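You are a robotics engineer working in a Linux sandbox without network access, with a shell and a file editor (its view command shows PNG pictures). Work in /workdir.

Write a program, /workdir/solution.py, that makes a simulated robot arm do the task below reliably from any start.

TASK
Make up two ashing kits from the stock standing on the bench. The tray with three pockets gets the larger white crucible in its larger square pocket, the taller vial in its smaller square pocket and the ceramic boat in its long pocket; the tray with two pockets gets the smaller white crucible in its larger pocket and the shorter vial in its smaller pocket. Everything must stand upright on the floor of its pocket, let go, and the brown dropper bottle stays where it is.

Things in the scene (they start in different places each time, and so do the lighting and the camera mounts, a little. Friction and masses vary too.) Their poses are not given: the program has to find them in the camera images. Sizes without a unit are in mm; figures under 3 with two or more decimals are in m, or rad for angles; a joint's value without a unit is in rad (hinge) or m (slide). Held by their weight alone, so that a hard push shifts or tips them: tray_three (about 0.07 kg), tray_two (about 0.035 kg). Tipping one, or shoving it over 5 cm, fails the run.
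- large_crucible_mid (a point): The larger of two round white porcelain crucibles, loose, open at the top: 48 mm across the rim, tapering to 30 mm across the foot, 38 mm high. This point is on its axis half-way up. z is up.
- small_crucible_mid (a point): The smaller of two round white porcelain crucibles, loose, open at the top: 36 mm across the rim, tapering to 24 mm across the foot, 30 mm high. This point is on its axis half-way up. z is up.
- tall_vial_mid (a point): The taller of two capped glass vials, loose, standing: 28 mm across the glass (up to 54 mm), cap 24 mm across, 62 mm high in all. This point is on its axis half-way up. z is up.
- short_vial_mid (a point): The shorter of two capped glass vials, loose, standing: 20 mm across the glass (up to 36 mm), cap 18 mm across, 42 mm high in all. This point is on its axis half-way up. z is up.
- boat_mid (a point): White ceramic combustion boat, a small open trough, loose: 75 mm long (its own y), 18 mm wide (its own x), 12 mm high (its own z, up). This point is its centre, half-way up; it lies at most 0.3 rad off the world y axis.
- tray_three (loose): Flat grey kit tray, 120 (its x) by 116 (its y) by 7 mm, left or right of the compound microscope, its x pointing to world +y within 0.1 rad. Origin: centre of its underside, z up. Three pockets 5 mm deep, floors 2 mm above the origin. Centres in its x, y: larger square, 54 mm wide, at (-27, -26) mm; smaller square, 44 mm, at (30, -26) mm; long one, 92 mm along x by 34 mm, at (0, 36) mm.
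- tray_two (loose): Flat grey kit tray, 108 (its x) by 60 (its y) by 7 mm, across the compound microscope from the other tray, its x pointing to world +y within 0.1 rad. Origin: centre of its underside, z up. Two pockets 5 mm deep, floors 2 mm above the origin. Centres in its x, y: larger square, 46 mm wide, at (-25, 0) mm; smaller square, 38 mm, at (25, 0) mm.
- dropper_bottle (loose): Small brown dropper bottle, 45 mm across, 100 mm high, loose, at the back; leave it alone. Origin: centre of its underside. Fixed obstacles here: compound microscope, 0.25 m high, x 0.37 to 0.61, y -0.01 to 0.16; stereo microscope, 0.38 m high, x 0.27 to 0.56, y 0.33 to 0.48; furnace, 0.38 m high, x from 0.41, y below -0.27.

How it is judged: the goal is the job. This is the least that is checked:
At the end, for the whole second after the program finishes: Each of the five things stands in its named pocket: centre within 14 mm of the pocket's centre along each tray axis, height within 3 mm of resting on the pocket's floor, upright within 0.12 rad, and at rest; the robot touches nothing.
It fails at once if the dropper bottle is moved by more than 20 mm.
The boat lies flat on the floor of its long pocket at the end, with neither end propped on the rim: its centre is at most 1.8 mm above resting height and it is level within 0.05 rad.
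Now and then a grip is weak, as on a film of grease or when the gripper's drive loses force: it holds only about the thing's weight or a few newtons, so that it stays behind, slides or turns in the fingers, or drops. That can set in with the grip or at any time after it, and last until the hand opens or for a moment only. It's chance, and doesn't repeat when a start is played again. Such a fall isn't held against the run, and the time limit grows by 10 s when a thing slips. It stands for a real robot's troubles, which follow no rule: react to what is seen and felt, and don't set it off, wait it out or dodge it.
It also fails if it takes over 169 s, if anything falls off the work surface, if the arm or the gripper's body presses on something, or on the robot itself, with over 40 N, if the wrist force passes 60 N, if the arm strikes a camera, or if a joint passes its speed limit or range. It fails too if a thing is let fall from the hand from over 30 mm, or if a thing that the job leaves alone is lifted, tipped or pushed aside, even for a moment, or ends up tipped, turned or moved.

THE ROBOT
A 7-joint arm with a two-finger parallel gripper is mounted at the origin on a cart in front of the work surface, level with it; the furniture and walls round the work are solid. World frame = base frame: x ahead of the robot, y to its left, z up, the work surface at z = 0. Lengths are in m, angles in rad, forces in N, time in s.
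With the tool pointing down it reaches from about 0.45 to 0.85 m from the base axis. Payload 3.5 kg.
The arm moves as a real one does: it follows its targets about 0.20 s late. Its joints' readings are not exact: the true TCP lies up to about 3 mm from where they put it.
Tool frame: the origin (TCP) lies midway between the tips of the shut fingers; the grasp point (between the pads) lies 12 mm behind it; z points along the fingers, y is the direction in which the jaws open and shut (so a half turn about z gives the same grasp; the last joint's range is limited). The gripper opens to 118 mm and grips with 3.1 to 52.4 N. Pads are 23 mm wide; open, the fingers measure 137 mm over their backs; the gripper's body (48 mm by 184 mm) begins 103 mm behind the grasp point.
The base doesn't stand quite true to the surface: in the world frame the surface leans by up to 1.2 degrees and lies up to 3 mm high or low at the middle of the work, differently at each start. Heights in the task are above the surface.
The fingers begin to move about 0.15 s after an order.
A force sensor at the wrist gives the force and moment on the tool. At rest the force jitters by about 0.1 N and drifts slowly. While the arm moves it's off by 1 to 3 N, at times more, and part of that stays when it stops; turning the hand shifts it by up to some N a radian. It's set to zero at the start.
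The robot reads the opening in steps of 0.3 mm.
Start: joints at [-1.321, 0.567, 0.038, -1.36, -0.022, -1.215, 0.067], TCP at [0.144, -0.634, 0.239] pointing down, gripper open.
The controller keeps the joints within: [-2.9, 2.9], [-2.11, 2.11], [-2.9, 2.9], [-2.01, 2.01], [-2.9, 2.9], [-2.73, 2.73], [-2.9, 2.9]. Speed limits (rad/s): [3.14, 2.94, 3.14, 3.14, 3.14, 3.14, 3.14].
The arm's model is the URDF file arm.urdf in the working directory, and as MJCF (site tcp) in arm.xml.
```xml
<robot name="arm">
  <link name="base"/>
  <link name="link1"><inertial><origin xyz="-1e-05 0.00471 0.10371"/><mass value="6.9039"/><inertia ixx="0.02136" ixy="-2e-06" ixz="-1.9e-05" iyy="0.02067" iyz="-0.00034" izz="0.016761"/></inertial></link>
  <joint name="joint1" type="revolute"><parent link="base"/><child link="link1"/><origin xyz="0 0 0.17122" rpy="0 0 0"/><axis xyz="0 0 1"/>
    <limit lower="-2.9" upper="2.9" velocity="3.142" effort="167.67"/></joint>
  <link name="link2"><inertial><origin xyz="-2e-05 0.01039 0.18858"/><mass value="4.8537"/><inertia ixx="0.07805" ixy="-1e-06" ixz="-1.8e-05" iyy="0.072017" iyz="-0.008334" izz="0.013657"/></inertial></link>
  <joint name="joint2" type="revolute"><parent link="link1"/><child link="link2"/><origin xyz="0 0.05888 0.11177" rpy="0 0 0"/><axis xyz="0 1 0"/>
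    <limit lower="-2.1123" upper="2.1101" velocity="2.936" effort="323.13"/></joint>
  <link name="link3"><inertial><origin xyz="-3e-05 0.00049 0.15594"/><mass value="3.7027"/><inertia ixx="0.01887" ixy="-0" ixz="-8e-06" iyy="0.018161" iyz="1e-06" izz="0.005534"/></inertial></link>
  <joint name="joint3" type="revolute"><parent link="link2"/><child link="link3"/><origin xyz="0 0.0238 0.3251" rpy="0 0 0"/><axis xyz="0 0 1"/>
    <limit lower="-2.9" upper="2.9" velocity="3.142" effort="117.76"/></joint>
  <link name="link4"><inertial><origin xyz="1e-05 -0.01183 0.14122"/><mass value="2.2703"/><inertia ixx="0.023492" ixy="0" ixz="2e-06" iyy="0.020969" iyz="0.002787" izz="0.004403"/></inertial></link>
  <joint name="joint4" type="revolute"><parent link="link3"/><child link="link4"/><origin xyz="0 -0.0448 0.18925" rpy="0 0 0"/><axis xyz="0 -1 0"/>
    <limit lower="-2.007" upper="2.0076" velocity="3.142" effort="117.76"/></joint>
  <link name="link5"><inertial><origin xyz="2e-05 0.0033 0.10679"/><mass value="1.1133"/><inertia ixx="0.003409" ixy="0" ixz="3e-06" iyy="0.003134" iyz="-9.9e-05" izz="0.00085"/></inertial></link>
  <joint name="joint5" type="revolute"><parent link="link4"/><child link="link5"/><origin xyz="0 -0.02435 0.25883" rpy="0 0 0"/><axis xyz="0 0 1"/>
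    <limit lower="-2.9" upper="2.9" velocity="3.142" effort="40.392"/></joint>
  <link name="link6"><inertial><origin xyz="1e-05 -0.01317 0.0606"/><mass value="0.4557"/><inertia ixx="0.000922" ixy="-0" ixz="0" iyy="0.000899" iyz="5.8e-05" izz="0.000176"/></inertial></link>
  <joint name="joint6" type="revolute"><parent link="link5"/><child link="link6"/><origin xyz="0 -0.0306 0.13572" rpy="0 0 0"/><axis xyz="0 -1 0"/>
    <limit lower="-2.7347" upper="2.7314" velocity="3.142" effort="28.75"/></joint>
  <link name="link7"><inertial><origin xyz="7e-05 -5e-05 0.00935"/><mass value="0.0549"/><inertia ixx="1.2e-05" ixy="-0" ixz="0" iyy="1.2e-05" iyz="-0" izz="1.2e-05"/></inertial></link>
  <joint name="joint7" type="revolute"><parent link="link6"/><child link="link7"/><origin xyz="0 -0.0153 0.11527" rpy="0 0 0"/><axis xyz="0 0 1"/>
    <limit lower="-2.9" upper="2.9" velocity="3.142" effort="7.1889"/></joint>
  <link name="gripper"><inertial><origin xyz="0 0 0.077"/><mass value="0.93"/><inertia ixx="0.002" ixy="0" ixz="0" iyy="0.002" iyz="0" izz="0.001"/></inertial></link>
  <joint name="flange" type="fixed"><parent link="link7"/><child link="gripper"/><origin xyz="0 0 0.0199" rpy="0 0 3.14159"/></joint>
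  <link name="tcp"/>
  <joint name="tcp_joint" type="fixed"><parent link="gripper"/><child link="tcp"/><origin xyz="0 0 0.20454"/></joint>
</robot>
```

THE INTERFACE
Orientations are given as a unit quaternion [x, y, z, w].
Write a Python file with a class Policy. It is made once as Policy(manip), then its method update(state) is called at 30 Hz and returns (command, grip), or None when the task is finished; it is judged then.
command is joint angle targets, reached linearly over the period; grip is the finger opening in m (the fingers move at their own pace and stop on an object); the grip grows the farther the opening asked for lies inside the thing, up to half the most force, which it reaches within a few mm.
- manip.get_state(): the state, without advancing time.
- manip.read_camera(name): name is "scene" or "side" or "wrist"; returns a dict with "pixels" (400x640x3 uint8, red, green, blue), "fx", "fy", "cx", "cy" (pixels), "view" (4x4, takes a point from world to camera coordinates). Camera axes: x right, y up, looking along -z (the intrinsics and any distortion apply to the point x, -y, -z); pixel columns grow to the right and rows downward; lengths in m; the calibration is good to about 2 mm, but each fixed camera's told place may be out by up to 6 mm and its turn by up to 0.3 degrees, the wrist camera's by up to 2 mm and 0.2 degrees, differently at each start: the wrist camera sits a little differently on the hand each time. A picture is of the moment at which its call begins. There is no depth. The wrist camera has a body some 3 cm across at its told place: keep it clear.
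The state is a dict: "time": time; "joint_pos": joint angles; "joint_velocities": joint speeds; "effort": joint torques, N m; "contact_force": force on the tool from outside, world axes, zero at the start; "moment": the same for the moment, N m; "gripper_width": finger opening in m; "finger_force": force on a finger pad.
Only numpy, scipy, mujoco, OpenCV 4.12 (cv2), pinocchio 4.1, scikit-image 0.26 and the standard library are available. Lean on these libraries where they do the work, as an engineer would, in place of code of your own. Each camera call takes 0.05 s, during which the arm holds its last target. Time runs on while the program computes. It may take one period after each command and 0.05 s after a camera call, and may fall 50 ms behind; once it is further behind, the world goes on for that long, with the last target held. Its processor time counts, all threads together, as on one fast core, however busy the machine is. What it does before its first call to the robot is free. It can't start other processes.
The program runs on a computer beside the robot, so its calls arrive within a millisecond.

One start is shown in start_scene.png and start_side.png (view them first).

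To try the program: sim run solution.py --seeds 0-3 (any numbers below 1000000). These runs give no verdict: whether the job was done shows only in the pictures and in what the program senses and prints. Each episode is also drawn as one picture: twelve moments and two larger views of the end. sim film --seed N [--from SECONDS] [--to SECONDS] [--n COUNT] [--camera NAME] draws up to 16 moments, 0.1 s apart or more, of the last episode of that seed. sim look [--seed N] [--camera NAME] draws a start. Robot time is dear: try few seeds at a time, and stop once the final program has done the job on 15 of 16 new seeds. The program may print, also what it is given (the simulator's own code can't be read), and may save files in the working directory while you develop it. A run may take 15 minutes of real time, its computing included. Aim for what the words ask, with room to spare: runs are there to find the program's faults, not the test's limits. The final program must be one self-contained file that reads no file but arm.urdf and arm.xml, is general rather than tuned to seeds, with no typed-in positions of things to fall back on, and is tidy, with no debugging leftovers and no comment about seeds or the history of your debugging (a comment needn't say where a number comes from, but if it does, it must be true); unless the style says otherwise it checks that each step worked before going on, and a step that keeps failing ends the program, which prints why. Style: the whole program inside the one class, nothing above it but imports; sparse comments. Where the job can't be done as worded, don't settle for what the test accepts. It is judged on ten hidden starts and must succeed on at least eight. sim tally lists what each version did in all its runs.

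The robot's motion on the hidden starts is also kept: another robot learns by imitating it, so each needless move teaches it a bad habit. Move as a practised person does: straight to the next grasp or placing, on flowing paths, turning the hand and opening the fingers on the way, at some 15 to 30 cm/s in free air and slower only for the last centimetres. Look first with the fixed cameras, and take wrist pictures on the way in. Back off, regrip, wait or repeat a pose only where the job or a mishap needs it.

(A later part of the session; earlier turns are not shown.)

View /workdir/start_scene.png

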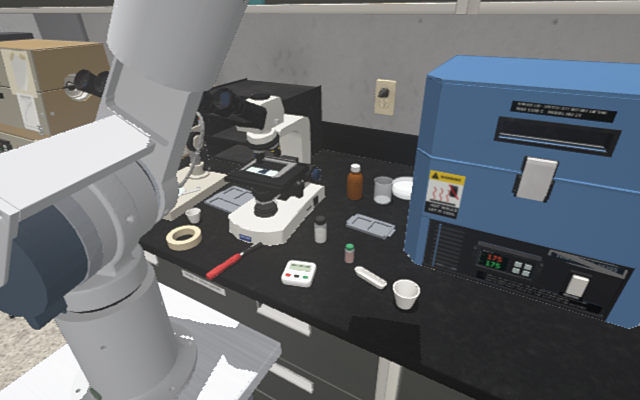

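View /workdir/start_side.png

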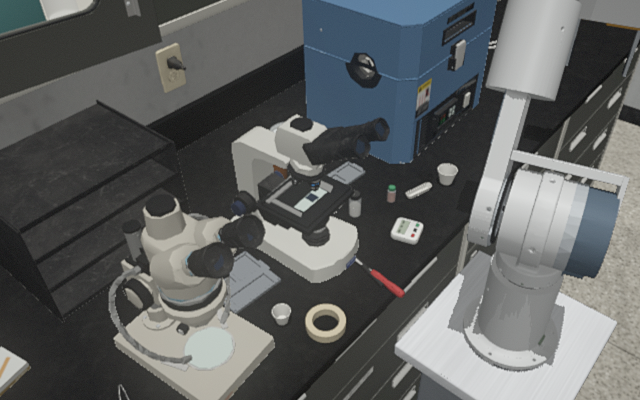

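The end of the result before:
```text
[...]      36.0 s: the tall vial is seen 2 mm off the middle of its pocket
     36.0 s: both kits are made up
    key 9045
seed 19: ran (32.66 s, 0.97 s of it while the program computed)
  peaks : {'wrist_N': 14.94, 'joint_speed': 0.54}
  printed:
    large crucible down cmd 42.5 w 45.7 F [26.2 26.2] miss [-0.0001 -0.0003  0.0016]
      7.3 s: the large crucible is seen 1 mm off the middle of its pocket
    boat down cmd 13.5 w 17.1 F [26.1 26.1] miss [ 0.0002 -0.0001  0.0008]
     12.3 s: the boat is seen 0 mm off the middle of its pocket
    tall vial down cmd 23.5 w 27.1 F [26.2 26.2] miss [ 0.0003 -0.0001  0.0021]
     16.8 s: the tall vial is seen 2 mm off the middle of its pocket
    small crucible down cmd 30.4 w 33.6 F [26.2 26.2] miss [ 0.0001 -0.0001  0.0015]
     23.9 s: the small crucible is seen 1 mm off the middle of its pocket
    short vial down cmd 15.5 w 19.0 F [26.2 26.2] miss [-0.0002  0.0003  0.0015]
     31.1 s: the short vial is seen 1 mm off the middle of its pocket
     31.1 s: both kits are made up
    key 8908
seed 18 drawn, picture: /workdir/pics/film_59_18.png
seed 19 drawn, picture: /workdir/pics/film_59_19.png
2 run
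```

```bash
cd /workdir && awk 'length>120' solution.py | head; wc -l solution.py; grep -n '#' solution.py; cat solution.py
```

```text
1151 solution.py
29:    FINGER_GAP = 0.0105  # each side of an item on the way in
30:    WEAK = 18  # N on a pad; a sound grip reads 26
31:    FRICTION = np.array([3, 3, 6, 4, 2.5, 2.5, 1]) / 1000  # rad by which each joint trails its target when moving
32:    ROOM = 0.025  # clearance sought round the arm
33:    # Boxes (low corner, high corner, rounding) above the bench.
35:        [0.37, -0.01, -1, 0.61, 0.16, 0.25, 0],  # compound microscope
36:        [0.34, 0.01, 0.25, 0.49, 0.115, 0.335, 0],  # its head, which stands above that box
37:        [0.275, 0.01, 0.28, 0.35, 0.115, 0.375, 0],  # its eyepieces
38:        [0.27, 0.33, -1, 0.56, 0.48, 0.38, 0],  # stereo microscope
39:        [0.43, -0.9, -1, 0.9, -0.29, 0.38, 0.02],  # furnace, whose corners are cut off
40:        [0.635, -0.9, 0.49, 1.0, 0.9, 2.0, 0],  # wall cabinets
41:        [0.575, 0.225, 0.495, 1.0, 0.9, 2.0, 0],  # a cabinet door that stands ajar
42:        [0.66, -0.9, 0.30, 1.0, 0.9, 2.0, 0],  # the space under the cabinets, where the wrist could not rise
43:        [0.64, -0.9, -1, 1.0, 0.9, 0.10, 0],  # the back of the bench, with its bottles and glassware
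45:    # Obstacles that only the gripper's body and the arm must keep off: bench level, and the robot's own column.
48:    OPEN_SPOT = FURNACE[[0, 4]] - [0.13, 0.12]  # bare bench before the furnace, for standing a fallen item up
64:        # Filter state: bench height and slopes, six mount errors per camera, then for each thing
65:        # its centre, its yaw and how many pixels too large it looks.
72:        # Spheres (x, y, z, radius) that stand for the gripper, the wrist hub, the forearm and the upper arm.
118:        # The angles about its y axis at which it can come to rest: upright, on its side, upside down.
125:    # ---- Where things are
165:    # ---- Pictures
226:        if thing.kind == "tray":  # the handles in the middle of its ends are not in the model
291:            if thing.kind == "tray":  # a side wall may look like tray or like bench: aim half-way up it
330:        if item.name == "short vial":  # green cap
332:        elif item.name == "tall vial":  # black cap
423:    # ---- Kinematics and clearance
512:    # ---- Choosing grips
534:        # The boat is so low that leaning must not cost any depth, or the pads catch only its rim.
576:            # A hand that is hemmed in toward the tray on this side would have to climb out.
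628:        if len(todo) == len(self.items):  # the outermost item lies on the way in, and is awkward to come back to
639:        if fine.cost[at] > expected + 8 and any(item is other for other in stale):  # its neighbours have changed
652:            if item.kind == ("vial" if square else "boat"):  # taken by its ends, it would not swing into line
673:    # ---- Paths
686:        # In these coordinates the spline's energy is a plain sum of squares about its relaxed shape.
703:        # The optimiser's last variable lets the clearance fall short at a price, so that it makes no wild detours.
779:        return plan + 0.07 * np.gradient(plan, self.DT, axis=0)  # leads by part of the arm's lag, which cuts corners
781:    # ---- Moving
813:            # An item that has slipped may hang low, so it is brought down slowly from higher up.
820:            # The target stands still during a picture, so it leads a little just before one.
833:    # ---- Watching
947:    # ---- The job
980:                for _ in range(8):  # it may still be rocking or rolling
1021:        # Just deep enough for the full force: fingers that close on would roll a slipping crucible over.
1025:        if item.kind == "crucible":  # the pads push its tapering wall a little way down
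1055:            if item.kind == "boat":  # the fingertips are level with the tray's top, and would drag it as they open
import contextlib
import functools
import itertools
from types import SimpleNamespace

import cv2
import mujoco
import numpy as np
from scipy.interpolate import BSpline, interp1d
from scipy.ndimage import gaussian_filter1d, maximum_filter
from scipy.optimize import minimize
from scipy.spatial.transform import Rotation
from scipy.special import expit


class Policy:
    """Makes up two ashing kits.

    A Kalman filter fits the things' outlines to the pictures and tracks the bench plane and
    the camera mounts with them. A hand pose is (x, y, z, yaw, lean, roll, joint 3): lean is
    about the jaw axis, and joint 3 swings the elbow out to reach close to the base. A style
    is a pose's last four numbers. An item is "stock", "held", "placed", "seated" (seen in its
    pocket) or "lost".
    """

    DT = 1 / 30
    CAMERAS = ("scene", "side", "wrist")
    POCKET_FLOOR = 0.002
    FINGER_GAP = 0.0105  # each side of an item on the way in
    WEAK = 18  # N on a pad; a sound grip reads 26
    FRICTION = np.array([3, 3, 6, 4, 2.5, 2.5, 1]) / 1000  # rad by which each joint trails its target when moving
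    ROOM = 0.025  # clearance sought round the arm
    # Boxes (low corner, high corner, rounding) above the bench.
    FIXED = np.array([
        [0.37, -0.01, -1, 0.61, 0.16, 0.25, 0],  # compound microscope
        [0.34, 0.01, 0.25, 0.49, 0.115, 0.335, 0],  # its head, which stands above that box
        [0.275, 0.01, 0.28, 0.35, 0.115, 0.375, 0],  # its eyepieces
        [0.27, 0.33, -1, 0.56, 0.48, 0.38, 0],  # stereo microscope
        [0.43, -0.9, -1, 0.9, -0.29, 0.38, 0.02],  # furnace, whose corners are cut off
        [0.635, -0.9, 0.49, 1.0, 0.9, 2.0, 0],  # wall cabinets
        [0.575, 0.225, 0.495, 1.0, 0.9, 2.0, 0],  # a cabinet door that stands ajar
        [0.66, -0.9, 0.30, 1.0, 0.9, 2.0, 0],  # the space under the cabinets, where the wrist could not rise
        [0.64, -0.9, -1, 1.0, 0.9, 0.10, 0],  # the back of the bench, with its bottles and glassware
    ])
    # Obstacles that only the gripper's body and the arm must keep off: bench level, and the robot's own column.
    BELOW = np.array([[-1, -1, -1, 1, 1, -0.01, 0], [0, 0, -1, 0, 0, 0.42, 0.16]])
    COMPOUND, STEREO, FURNACE = FIXED[[0, 3, 4]]
    OPEN_SPOT = FURNACE[[0, 4]] - [0.13, 0.12]  # bare bench before the furnace, for standing a fallen item up

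    def __init__(self, manip):
        cv2.setNumThreads(1)
        self.manip = manip
        self.model = mujoco.MjModel.from_xml_path("arm.xml")
        self.data = mujoco.MjData(self.model)
        three, two = self.make_tray("tray_three", 0.120, 0.116), self.make_tray("tray_two", 0.108, 0.060)
        self.trays = [three, two]
        self.items = [
            self.make_item("large crucible", [(0, 15, 0), (38, 24, 0)], (38, 21), three, (-27, -26, 54)),
            self.make_item("small crucible", [(0, 12, 0), (30, 18, 0)], (30, 14), two, (-25, 0, 46)),
            self.make_item("tall vial", [(0, 14, 0), (54, 14, 0), (62, 12, 0)], (42, 26), three, (30, -26, 44)),
            self.make_item("short vial", [(0, 10, 0), (36, 10, 0), (42, 9, 0)], (27, 12), two, (25, 0, 38)),
            self.make_item("boat", [(0, 6.5, 52), (12, 9, 57)], (9, 4), three, (0, 36, 34)),
        ]
        # Filter state: bench height and slopes, six mount errors per camera, then for each thing
        # its centre, its yaw and how many pixels too large it looks.
        sigma = [0.003, 0.012, 0.012] + 2 * ([0.0035] * 3 + [0.003] * 3) + [0.0011] * 3 + [0.002] * 3
        for thing in self.trays + self.items:
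            thing.slot = np.arange(5) + len(sigma)
            sigma += [0] * 5
        self.mean, self.cov = np.zeros(len(sigma)), np.diag(np.square(sigma))
        self.held = self.joints = None
        # Spheres (x, y, z, radius) that stand for the gripper, the wrist hub, the forearm and the upper arm.
        self.hand = np.array([(x, y, z, 0) for x in (-0.024, 0.024) for y in np.linspace(-0.092, 0.092, 7)
                              for z in (-0.115, -0.195)]
                             + [(0, 0, z, 0.024) for z in (-0.22, -0.26, -0.30)] + [(0.069, -0.020, -0.184, 0.02)])
        self.hub = np.array([(0.028 * np.cos(a), y, 0.028 * np.sin(a), 0.007)
                             for a in np.arange(6) * np.pi / 3 for y in (-0.028, 0.033, 0.093)])
        self.forearm = np.array([(0, 0, 0.09, 0.03), (0, 0, 0.04, 0.045), (0, 0, 0, 0.045), (0, 0, -0.05, 0.045),
                                 (0, 0, -0.11, 0.05)])
        self.upper_arm = np.array([(0, 0, z, 0.056) for z in (-0.12, -0.08, -0.04, -0.01)]
                                  + [(0, 0.035, z, 0.035) for z in (0.04, 0.09)] + [(0, -0.04, 0.189, 0.065)]
                                  + [(0.045 * np.cos(a), 0.08, 0.189 + 0.045 * np.sin(a), 0.015)
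                                     for a in np.arange(8) * np.pi / 4])
        self.job = self.run()

    def update(self, state):
        self.state, before = state, self.joints
        try:
            next(self.job)
        except StopIteration:
            return None
        except RuntimeError as trouble:
            self.say(f"stopped, because {trouble}")
            return None
        speed = 0 if before is None else (self.joints - before) / self.DT
        return self.joints + self.FRICTION * np.tanh(speed / 0.1), self.opening

    def say(self, text):
        print(f"{self.state['time']:5.1f} s: {text}")

    @staticmethod
    def make_tray(name, length, width):
        points = np.array(list(itertools.product((-0.5, 0.5), repeat=3))) * [length, width, 0.007]
        return SimpleNamespace(name=name, kind="tray", points=points, height=0.007, tip=0)

    @staticmethod
    def make_item(name, profile, grip, tray, pocket):
        """All in mm: profile (height, radius, straight length between the round ends),
        grip (height of the pinch, of the fingertips) and pocket (x, y, width)."""
        profile, grip, pocket = (np.array(a) / 1000 for a in (profile, grip, pocket))
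        angle, height = (np.arange(32) + 0.5) * np.pi / 16, profile[-1, 0]
        points = np.vstack([np.c_[r * np.cos(angle), r * np.sin(angle) + np.sign(np.sin(angle)) * straight / 2,
                                  np.full(32, z - height / 2)] for z, r, straight in profile])
        top = np.r_[points[-32:], points[-32:-31]]
        run = np.r_[0, np.cumsum(np.linalg.norm(np.diff(top, axis=0), axis=1))]
        rim = interp1d(run, top, axis=0)(np.linspace(0, run[-1], 48, endpoint=False))
        kind, taper = name.split()[-1], np.arctan((profile[1, 1] - profile[0, 1]) / profile[1, 0])
        # The angles about its y axis at which it can come to rest: upright, on its side, upside down.
        tips = [0, np.pi / 2 - taper] + [np.pi] * (kind != "vial")
        return SimpleNamespace(name=name, kind=kind, points=points, rim=rim, height=height, width=2 * profile[1, 1],
                               pinch=grip[0], fingertips=grip[1], tray=tray, pocket=pocket[:2],
                               play=pocket[2] / 2 - profile[0, 1], rests=tips, tip=0, support=0,
                               status="stock", options=None, tries=0, propped=False, ruled_out=None)

    # ---- Where things are

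    def bench_height(self, p):
        return self.mean[0] + self.mean[1] * (p[..., 0] - 0.45) + self.mean[2] * p[..., 1]

    def bench_turn(self, yaw, tip=0.0):
        a, b = self.mean[1:3]
        return np.array([[1, 0, -a], [0, 1, -b], [a, b, 1]]) @ Rotation.from_euler("ZY", [yaw, tip]).as_matrix()

    def centre(self, thing):
        return self.mean[thing.slot[:3]]

    def yaw(self, thing):
        return self.mean[thing.slot[3]]

    def attitude(self, thing):
        return self.bench_turn(self.yaw(thing), thing.tip)

    def seat(self, item):
        """Where the item's centre is when it stands in its pocket."""
        above = self.POCKET_FLOOR + (item.height - item.tray.height) / 2
        return self.centre(item.tray) + self.attitude(item.tray) @ np.r_[item.pocket, above]

    def others(self, item):
        return [other for other in self.items if other is not item and other.status != "lost"]

    def on_tray(self, points):
        return np.any([np.all(np.abs((points - self.centre(t)) @ self.attitude(t))[..., :2] < t.points[-1, :2], -1)
                       for t in self.trays], 0)

    def introduce(self, thing, xy, yaw, spread, support=0.0, tip=0.0):
        """Starts a thing's estimate afresh, resting `support` above the bench."""
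        thing.tip, thing.support, thing.options, thing.square = tip, support, None, np.pi / 2
        link = np.eye(len(self.mean))
        link[thing.slot] = 0
        link[thing.slot[2], :3] = 1, xy[0] - 0.45, xy[1]
        self.mean, self.cov = link @ self.mean, link @ self.cov @ link.T
        self.mean[thing.slot] += *xy[:2], support - (thing.points @ [-np.sin(tip), 0, np.cos(tip)]).min(), yaw, 0
        self.cov[thing.slot, thing.slot] += np.square([spread, spread, 0.001 + support / 2, 0.1, 0.3])

    # ---- Pictures

    def picture(self, name):
        state = self.manip.get_state()
        cam = SimpleNamespace(name=name, **self.manip.read_camera(name))
        cam.slot = 3 + 6 * self.CAMERAS.index(name) + np.arange(6)
        cam.grey = cv2.cvtColor(cam.pixels, cv2.COLOR_RGB2GRAY).astype(np.float32)
        cam.eye = np.linalg.inv(cam.view)[:3, 3]
        cam.hidden, cam.fingers, cam.trays = np.zeros((3, *cam.grey.shape), np.uint8)
        if name == "wrist":
            self.mask_hand(cam, state)
        return cam

    def mask_hand(self, cam, state):
        cam.tcp, cam.axes = (a[0, -1] for a in self.forward(state["joint_pos"][None]))

        def cover(mask, points):
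            hull = cv2.convexHull(self.project(cam, cam.tcp + np.array(points) @ cam.axes.T).astype(np.int32))
            cv2.fillConvexPoly(mask, hull, 1)

        for side in (-1, 1):
            cover(cam.fingers, [(x, side * (state["gripper_width"] / 2 + y), z) for x in (-0.01, 0.01)
                                for y, z in ((0, 0), (0.008, 0), (0, -0.11), (0.017, -0.11))])
        cover(cam.fingers, list(itertools.product((-0.024, 0.024), (-0.092, 0.092), (-0.113, -0.15))))
        cam.hidden = cam.fingers.copy()
        for tray in self.trays:
            corners = self.centre(tray) + tray.points @ self.attitude(tray).T
            if self.to_camera(cam, corners)[:, 2].max() < -0.1:
                cover(cam.trays, (corners - cam.tcp) @ cam.axes)
        if self.held:
            cover(cam.hidden, self.held.offset + self.held.points @ self.held.turn.T)
        cam.hidden = cv2.dilate(cam.hidden, np.ones((11, 11), np.uint8))

    def to_camera(self, cam, points):
        error = self.mean[cam.slot]
        turn = cv2.Rodrigues(error[3:])[0]
        return points @ (turn @ cam.view[:3, :3]).T + turn @ cam.view[:3, 3] + error[:3]

    def project(self, cam, points):
        p = self.to_camera(cam, points)
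        return p[..., :2] / np.maximum(-p[..., 2:], 0.01) * [cam.fx, -cam.fy] + [cam.cx, cam.cy]

    @staticmethod
    def sample(image, uv, outside=0):
        uv = uv.astype(np.float32)
        return cv2.remap(image, uv, None, cv2.INTER_LINEAR, borderValue=outside)
< truncated lines 258-922 >
...n) // 2] < 0.6:
                return False
            centre, score = centres[score.argmax()], score.max()
            lip = 0.08 if item.kind == "vial" else self.lip(cam, item, centre, attitude)
            if lip > 0.05 and score + min(lip, 0.2) > 0.66:
                self.introduce(item, centre, self.yaw(tray) + np.pi / 2 + skew, 0.002, self.POCKET_FLOOR)
                item.status = "stock" if item.propped else "seated"
                self.say(f"the {item.name} is seen {1000 * np.linalg.norm(centre - seat):.0f} mm off the middle of its "
                         + ("pocket, but touched down high; taking it up again" if item.propped else "pocket"))
                return True
        return False

    def spot(self, item):
        """Searches one wrist picture for a fallen item, upright or not; the fixed cameras help to tell which."""
        cam, *fixed = (self.picture(name) for name in self.CAMERAS[::-1])
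        if self.check_seat(cam, item):
            return True
        grid, allowed = self.bench_grid(0.003, 0.005)
        support = 0.005 * self.on_tray(grid)
        grid[..., 2] += support
        middle = grid + [0, 0, 0.01]
        allowed &= self.small_bright(cam, middle) | (support > 0)
        allowed &= self.sample(cam.fingers, self.project(cam, middle), 1) == 0
        for other in self.others(item):
            allowed &= np.linalg.norm((grid - self.centre(other))[..., :2], axis=2) > (other.width + item.width) / 2.5
        found = []
        for tip in item.rests:
            lying = 0 < tip < 3
            yaws = np.arange(20) * np.pi / 10 if lying else np.arange(0, np.pi, 0.2) if item.kind == "boat" else [0.0]
            score, choice = self.score_map(cam, item, grid, allowed, [self.bench_turn(y, tip) for y in yaws], 2.5)
            peaks = np.argwhere((score == maximum_filter(score, 9)) & (score > 0.5))
            for at in sorted(map(tuple, peaks), key=lambda at: -score[at])[:3]:
                for yaw in yaws[choice[at]] + np.array([0, np.pi] if lying else [0]):
                    found.append((*self.refine(cam, fixed, item, grid[at], yaw, tip), support[at], tip))
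        found.sort(key=lambda f: -f[0])
        for score, centre, yaw, under, tip in found[:2]:
            self.introduce(item, centre, yaw, 0.003, under, tip)
            if score > 0.66 and self.measure(cam, item):
                item.status = "stock"
                off = np.abs((self.centre(item) - self.seat(item)) @ self.attitude(item.tray))[:2].max()
                off += 0.04 * abs(self.skew(item, self.yaw(item.tray)))
                if not tip and not item.propped and off < item.play - 0.003:
                    item.status = "seated"
                self.say(f"found the {item.name} {'fallen over' if tip else 'upright'}")
                return True
        return False

    def refine(self, cam, fixed, item, foot, yaw, tip):
        """The best pose near a candidate, scored by its outline in all cameras and by its colours."""
        centre, turns = foot, np.linspace(-1, 1, 7) if 0 < tip < 3 or item.kind == "boat" else np.zeros(1)
        for span, turn, reach in ((0.006, 0.18, 1.5), (0.0015, 0.045, 0.7)):
            found = []
            for trial in yaw + turn * turns:
                attitude = self.bench_turn(trial, tip)
                centres = centre + span * np.mgrid[-1:1:11j, -1:1:11j, 0:1].reshape(3, -1).T
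                centres[:, 2] = foot[2] - (item.points @ attitude[2]).min()
                score = self.match(cam, item, centres, attitude, reach, 1.0)
                found.append((score.max(), centres[score.argmax()], trial, attitude))
            score, centre, yaw, attitude = max(found, key=lambda f: f[0])
        score = (score + self.match(cam, item, centre[None], attitude)[0]) / 2 - 0.3 * (tip == item.ruled_out)
        if item.kind == "boat" and not tip:
            score += 0.15 * np.tanh(self.lip(cam, item, centre, attitude) / 0.05)
        nearby = centre + np.mgrid[-0.002:0.002:3j, -0.002:0.002:3j, 0:1].reshape(3, -1).T
        score += 0.3 * (max(self.match(c, item, nearby, attitude).max() for c in fixed) - 0.6)
        ends = centre + np.outer([-0.3, 0.45], attitude[:, 2] * item.height)
        if self.is_green(cam, ends[None])[0, 1] != (item.name == "short vial"):
            score -= 0.4
        if item.name == "tall vial" and tip:
            low, high = self.sample(cam.grey, self.project(cam, ends[None]))[0]
            score += 0.2 * np.clip(np.log((low + 5) / (high + 5)) - 0.5, -1, 0)
        return score - 0.02 * tip, centre, yaw

    # ---- The job

    def go(self, pose, opening):
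        path = self.route(pose, self.leave, 0, opening, self.others(None))
        yield from self.follow(self.schedule(path), None, opening)
        self.leave = 0

    def rise(self, height):
        """Lifts the hand, drawing it in or straightening it as far as the room above calls for."""
        moves = np.array([(x, y, height, 0, -share * self.pose[4], 0, 0)
                          for x in (0, -0.02, -0.04) for y in (0, -0.02, 0.02) for share in (0, 0.4, 0.8)])
        goals = self.pose + moves
        room = np.min([self.hand_clearance(goals, self.opening, []), *self.arm_clearance(goals)[1:]], 0)
        cost = np.maximum(self.ROOM - room, 0) + np.abs(moves) @ [0.1, 0.1, 0, 0, 0.02, 0, 0]
        self.leave = min(self.leave, 0.7 * height)
        yield from self.go(goals[cost.argmin()], self.opening)

    def find(self, item):
        """Looks for a lost item from where the hand is, then from above each part of the bench."""
        self.opening = max(self.opening, item.width + 2 * self.FINGER_GAP)
        if abs(self.pose[4]) > 0.5:
            yaw = self.pose[3] - np.sign(self.pose[3]) * 0.9
            yield from self.go(np.r_[self.OPEN_SPOT, 0.15, yaw, 0, 0, -0.5], 0.1)
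        elif self.pose[2] < 0.09:
            yield from self.rise(0.1 - self.pose[2])
        yield from self.settle(0.003)
        right, left = (self.COMPOUND[1] + self.FURNACE[4]) / 2, (self.COMPOUND[4] + self.STEREO[1]) / 2
        views = [np.r_[0.45, y, 0.2, np.pi / 2, lean, 0, -0.5] for y, lean in ((right, 0), (left, -0.15))]
        views.sort(key=lambda view: self.across(view, self.pose))
        for view in [None] + views:
            if view is not None:
                yield from self.go(view, 0.118)
            for _ in range(2):
                for _ in range(8):  # it may still be rocking or rolling
                    yield
                if self.spot(item):
                    return
        raise RuntimeError(f"the {item.name} is not to be seen in its pocket or on the bench")

    def reach(self, item, style):
        """Brings the open fingers round the item; False if they struck something on the way down."""
        skew = self.skew(item, style[0])
        opening = self.grip_width(item) / np.cos(skew) + 0.02 * abs(np.tan(skew)) + 2 * self.FINGER_GAP
        goal = self.grasp_pose(item, style)
        top = (self.centre(item) + item.points @ self.attitude(item).T)[:, 2].max()
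        arrive = max(top - goal[2] + 0.016, 0.028)

        def target():
            return self.grasp_pose(item, style)

        def struck():
            return self.state["contact_force"][2] > 10 and np.linalg.norm((self.tcp() - goal[:3])[:2]) < 0.025

        plan = self.schedule(self.route(goal, self.leave, arrive, opening, self.others(item)))
        arrived = yield from self.follow(plan, target, opening, struck)
        self.leave = arrive
        if not arrived:
            self.aim(np.r_[self.tcp() + [0, 0, 0.002], self.pose[3:]])
        return self.pose[2] < target()[2] + 0.005

    def grip(self, item):
        """Shuts the fingers; False unless they meet something as wide as the item."""
        yield from self.settle(0.003)
        width, opened = self.grip_width(item), self.opening
        self.opening = width - 0.01
        for _ in range(25):
            yield
            if self.state["finger_force"] > 4 and self.state["gripper_width"] < width + 0.002:
                break
        fits = -0.002 - width / 8 < self.state["gripper_width"] - width < 0.003
        item.ruled_out = item.tip if item.kind == "boat" and not fits else None
        if not fits or self.state["finger_force"] < 0.5:
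            self.opening = opened
            return False
        # Just deep enough for the full force: fingers that close on would roll a slipping crucible over.
        self.opening = min(self.state["gripper_width"], width - 0.001) - 0.0035
        axes = self.hand_axes(self.pose)
        item.offset = (self.centre(item) - self.tcp()) @ axes * [1, 0, 1]
        if item.kind == "crucible":  # the pads push its tapering wall a little way down
            item.offset -= 0.0015 * axes[2]
        item.turn = axes.T @ self.bench_turn(self.yaw(item) + self.skew(item, self.pose[3]), item.tip)
        self.held, item.status, item.slipped = item, "held", bool(item.tip)
        return True

    def carry(self, item, plan, target, may_return=False):
        """Takes the held item along the plan to target(), stopping when it touches down.

        Returns "down", "dropped", or "weak" if the grip fails while the item is still over its old place."""
        start, pushes, grips, outcome = self.tcp(), [], [], "down"

        def halt():
            nonlocal outcome
            pushes.append(self.state["contact_force"][2])
            grips.append(self.state["finger_force"])
            tcp, gap, goal = self.tcp(), self.state["gripper_width"], target()[:3]
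            item.slipped |= grips[-1] < self.WEAK and len(grips) > 2 or gap < self.opening + 0.001
            weak = len(grips) > 5 and max(grips[-4:]) < self.WEAK
            if max(grips[-2:]) < 0.5 and gap < self.opening + 0.001:
                outcome = "dropped"
            elif weak and may_return and np.linalg.norm((tcp - start)[:2]) < 0.01:
                outcome = "weak"
            near = np.linalg.norm(tcp - goal) < 0.035 and len(pushes) > 5
            touch = pushes[-1] - np.median(pushes[-10:]) > (3 if tcp[2] < goal[2] + 0.01 else 5)
            return outcome != "down" or near and touch

        yield from self.follow(plan, target, None, halt)
        if outcome == "down":
            self.aim(np.r_[self.pose[:2], self.tcp()[2] + 0.001, self.pose[3:]])
            if item.kind == "boat":  # the fingertips are level with the tray's top, and would drag it as they open
                self.aim(np.r_[self.pose[:2], max(self.pose[2], target()[2]) + 0.0035, self.pose[3:]])
                for _ in range(5):
                    yield
        return outcome

    def put_back(self, item, origin):
        """Lowers the item to where it was taken from."""
        above = origin + [0, 0, 0.6 * (self.pose[2] - origin[2]), 0, 0, 0, 0]
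        return (yield from self.carry(item, self.schedule(np.array([self.pose, above, origin])), lambda: origin))

    def release(self, item):
        self.opening, self.held, item.status = self.grip_width(item) + 0.018, None, "lost"
        self.leave = max(item.height - item.fingertips + 0.014, 0.028)
        for _ in range(5):
            yield

    def mark_placed(self, item):
        tray = item.tray
        self.introduce(item, self.seat(item), self.yaw(tray) + np.pi / 2, 0.003, self.POCKET_FLOOR)
        self.cov[tray.slot[[0, 1, 3]], tray.slot[[0, 1, 3]]] += np.square([0.003, 0.003, 0.02])
        item.status = "placed"

    def deliver(self, item, grasp, place):
        """One attempt to move an item to its pocket, or a fallen one to the open spot."""
        def in_pocket():
            pose = np.r_[0, 0, 0, place]
            if item.kind == "boat":
                length = self.hand_axes(pose) @ item.turn[:, 1]
                pose[3] += self.half_turns(self.yaw(item.tray) - np.arctan2(length[1], length[0]))
            pose[:3] = self.seat(item) - self.hand_axes(pose) @ item.offset
            tray_top = self.seat(item)[2] - item.height / 2 - self.POCKET_FLOOR + item.tray.height
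            pose[2] = max(pose[2], tray_top + self.dip(pose[4]))
            return pose

        def on_spot():
            pose = self.spot_pose(item, place)
            lowest = ((item.offset + item.points @ item.turn.T) @ self.hand_axes(pose)[2]).min()
            pose[2] = self.bench_height(self.OPEN_SPOT) - min(lowest, -0.009)
            return pose

        item.tries += 1
        if item.tries > 6:
            raise RuntimeError(f"the {item.name} is still not in its pocket after six attempts")
        target = on_spot if item.tip else in_pocket
        if not (yield from self.reach(item, grasp)):
            item.status = "lost"
            return
        origin = self.pose.copy()
        for regrips_left in (2, 1, 0):
            if not (yield from self.grip(item)):
                item.status = "lost"
                return
            path = self.route(target(), 0.03, 0.028, self.grip_width(item), self.others(item))
            plan = self.schedule(np.r_[path, [path[-1] - [0, 0, 0.007, 0, 0, 0, 0]]], 0.008)
            outcome = yield from self.carry(item, plan, target, regrips_left > 0)
            if outcome != "weak":
                break
            self.say(f"the grip on the {item.name} is weak; setting it down")
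            outcome = yield from self.put_back(item, origin)
            if outcome == "dropped":
                break
            yield from self.release(item)
            self.aim(origin)
            for _ in range(3):
                yield
        if outcome == "dropped" or item.slipped and not item.tip:
            self.say(f"the {item.name} has {'dropped' if outcome == 'dropped' else 'slipped in the fingers'}")
        miss = self.tcp() - target()[:3]
        item.propped = item.kind != "boat" and not item.tip and miss[2] > 0.004 and np.linalg.norm(miss[:2]) < 0.05
        yield from self.release(item)
        if outcome == "down" and not item.tip:
            self.mark_placed(item)
        elif self.pose[2] > 0.09:
            self.leave = 0

    def run(self):
        self.joints, self.opening, self.leave = self.state["joint_pos"].copy(), self.state["gripper_width"], 0
        self.survey()
        self.pose = self.actual_pose()
        while any(item.status != "seated" for item in self.items):
            lost, stock, placed = ([i for i in self.items if i.status == s] for s in ("lost", "stock", "placed"))
            fallen = [item for item in stock if item.tip]
            if lost:
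                yield from self.find(lost[0])
            elif fallen:
                yield from self.deliver(fallen[0], *self.choose_tumble(fallen[0]))
            elif stock:
                yield from self.deliver(*self.choose_next(stock))
            else:
                if self.leave:
                    yield from self.rise(0.07)
                self.look()
                for item in placed:
                    if item.status == "placed":
                        item.status = "lost"
        self.say("both kits are made up")
```

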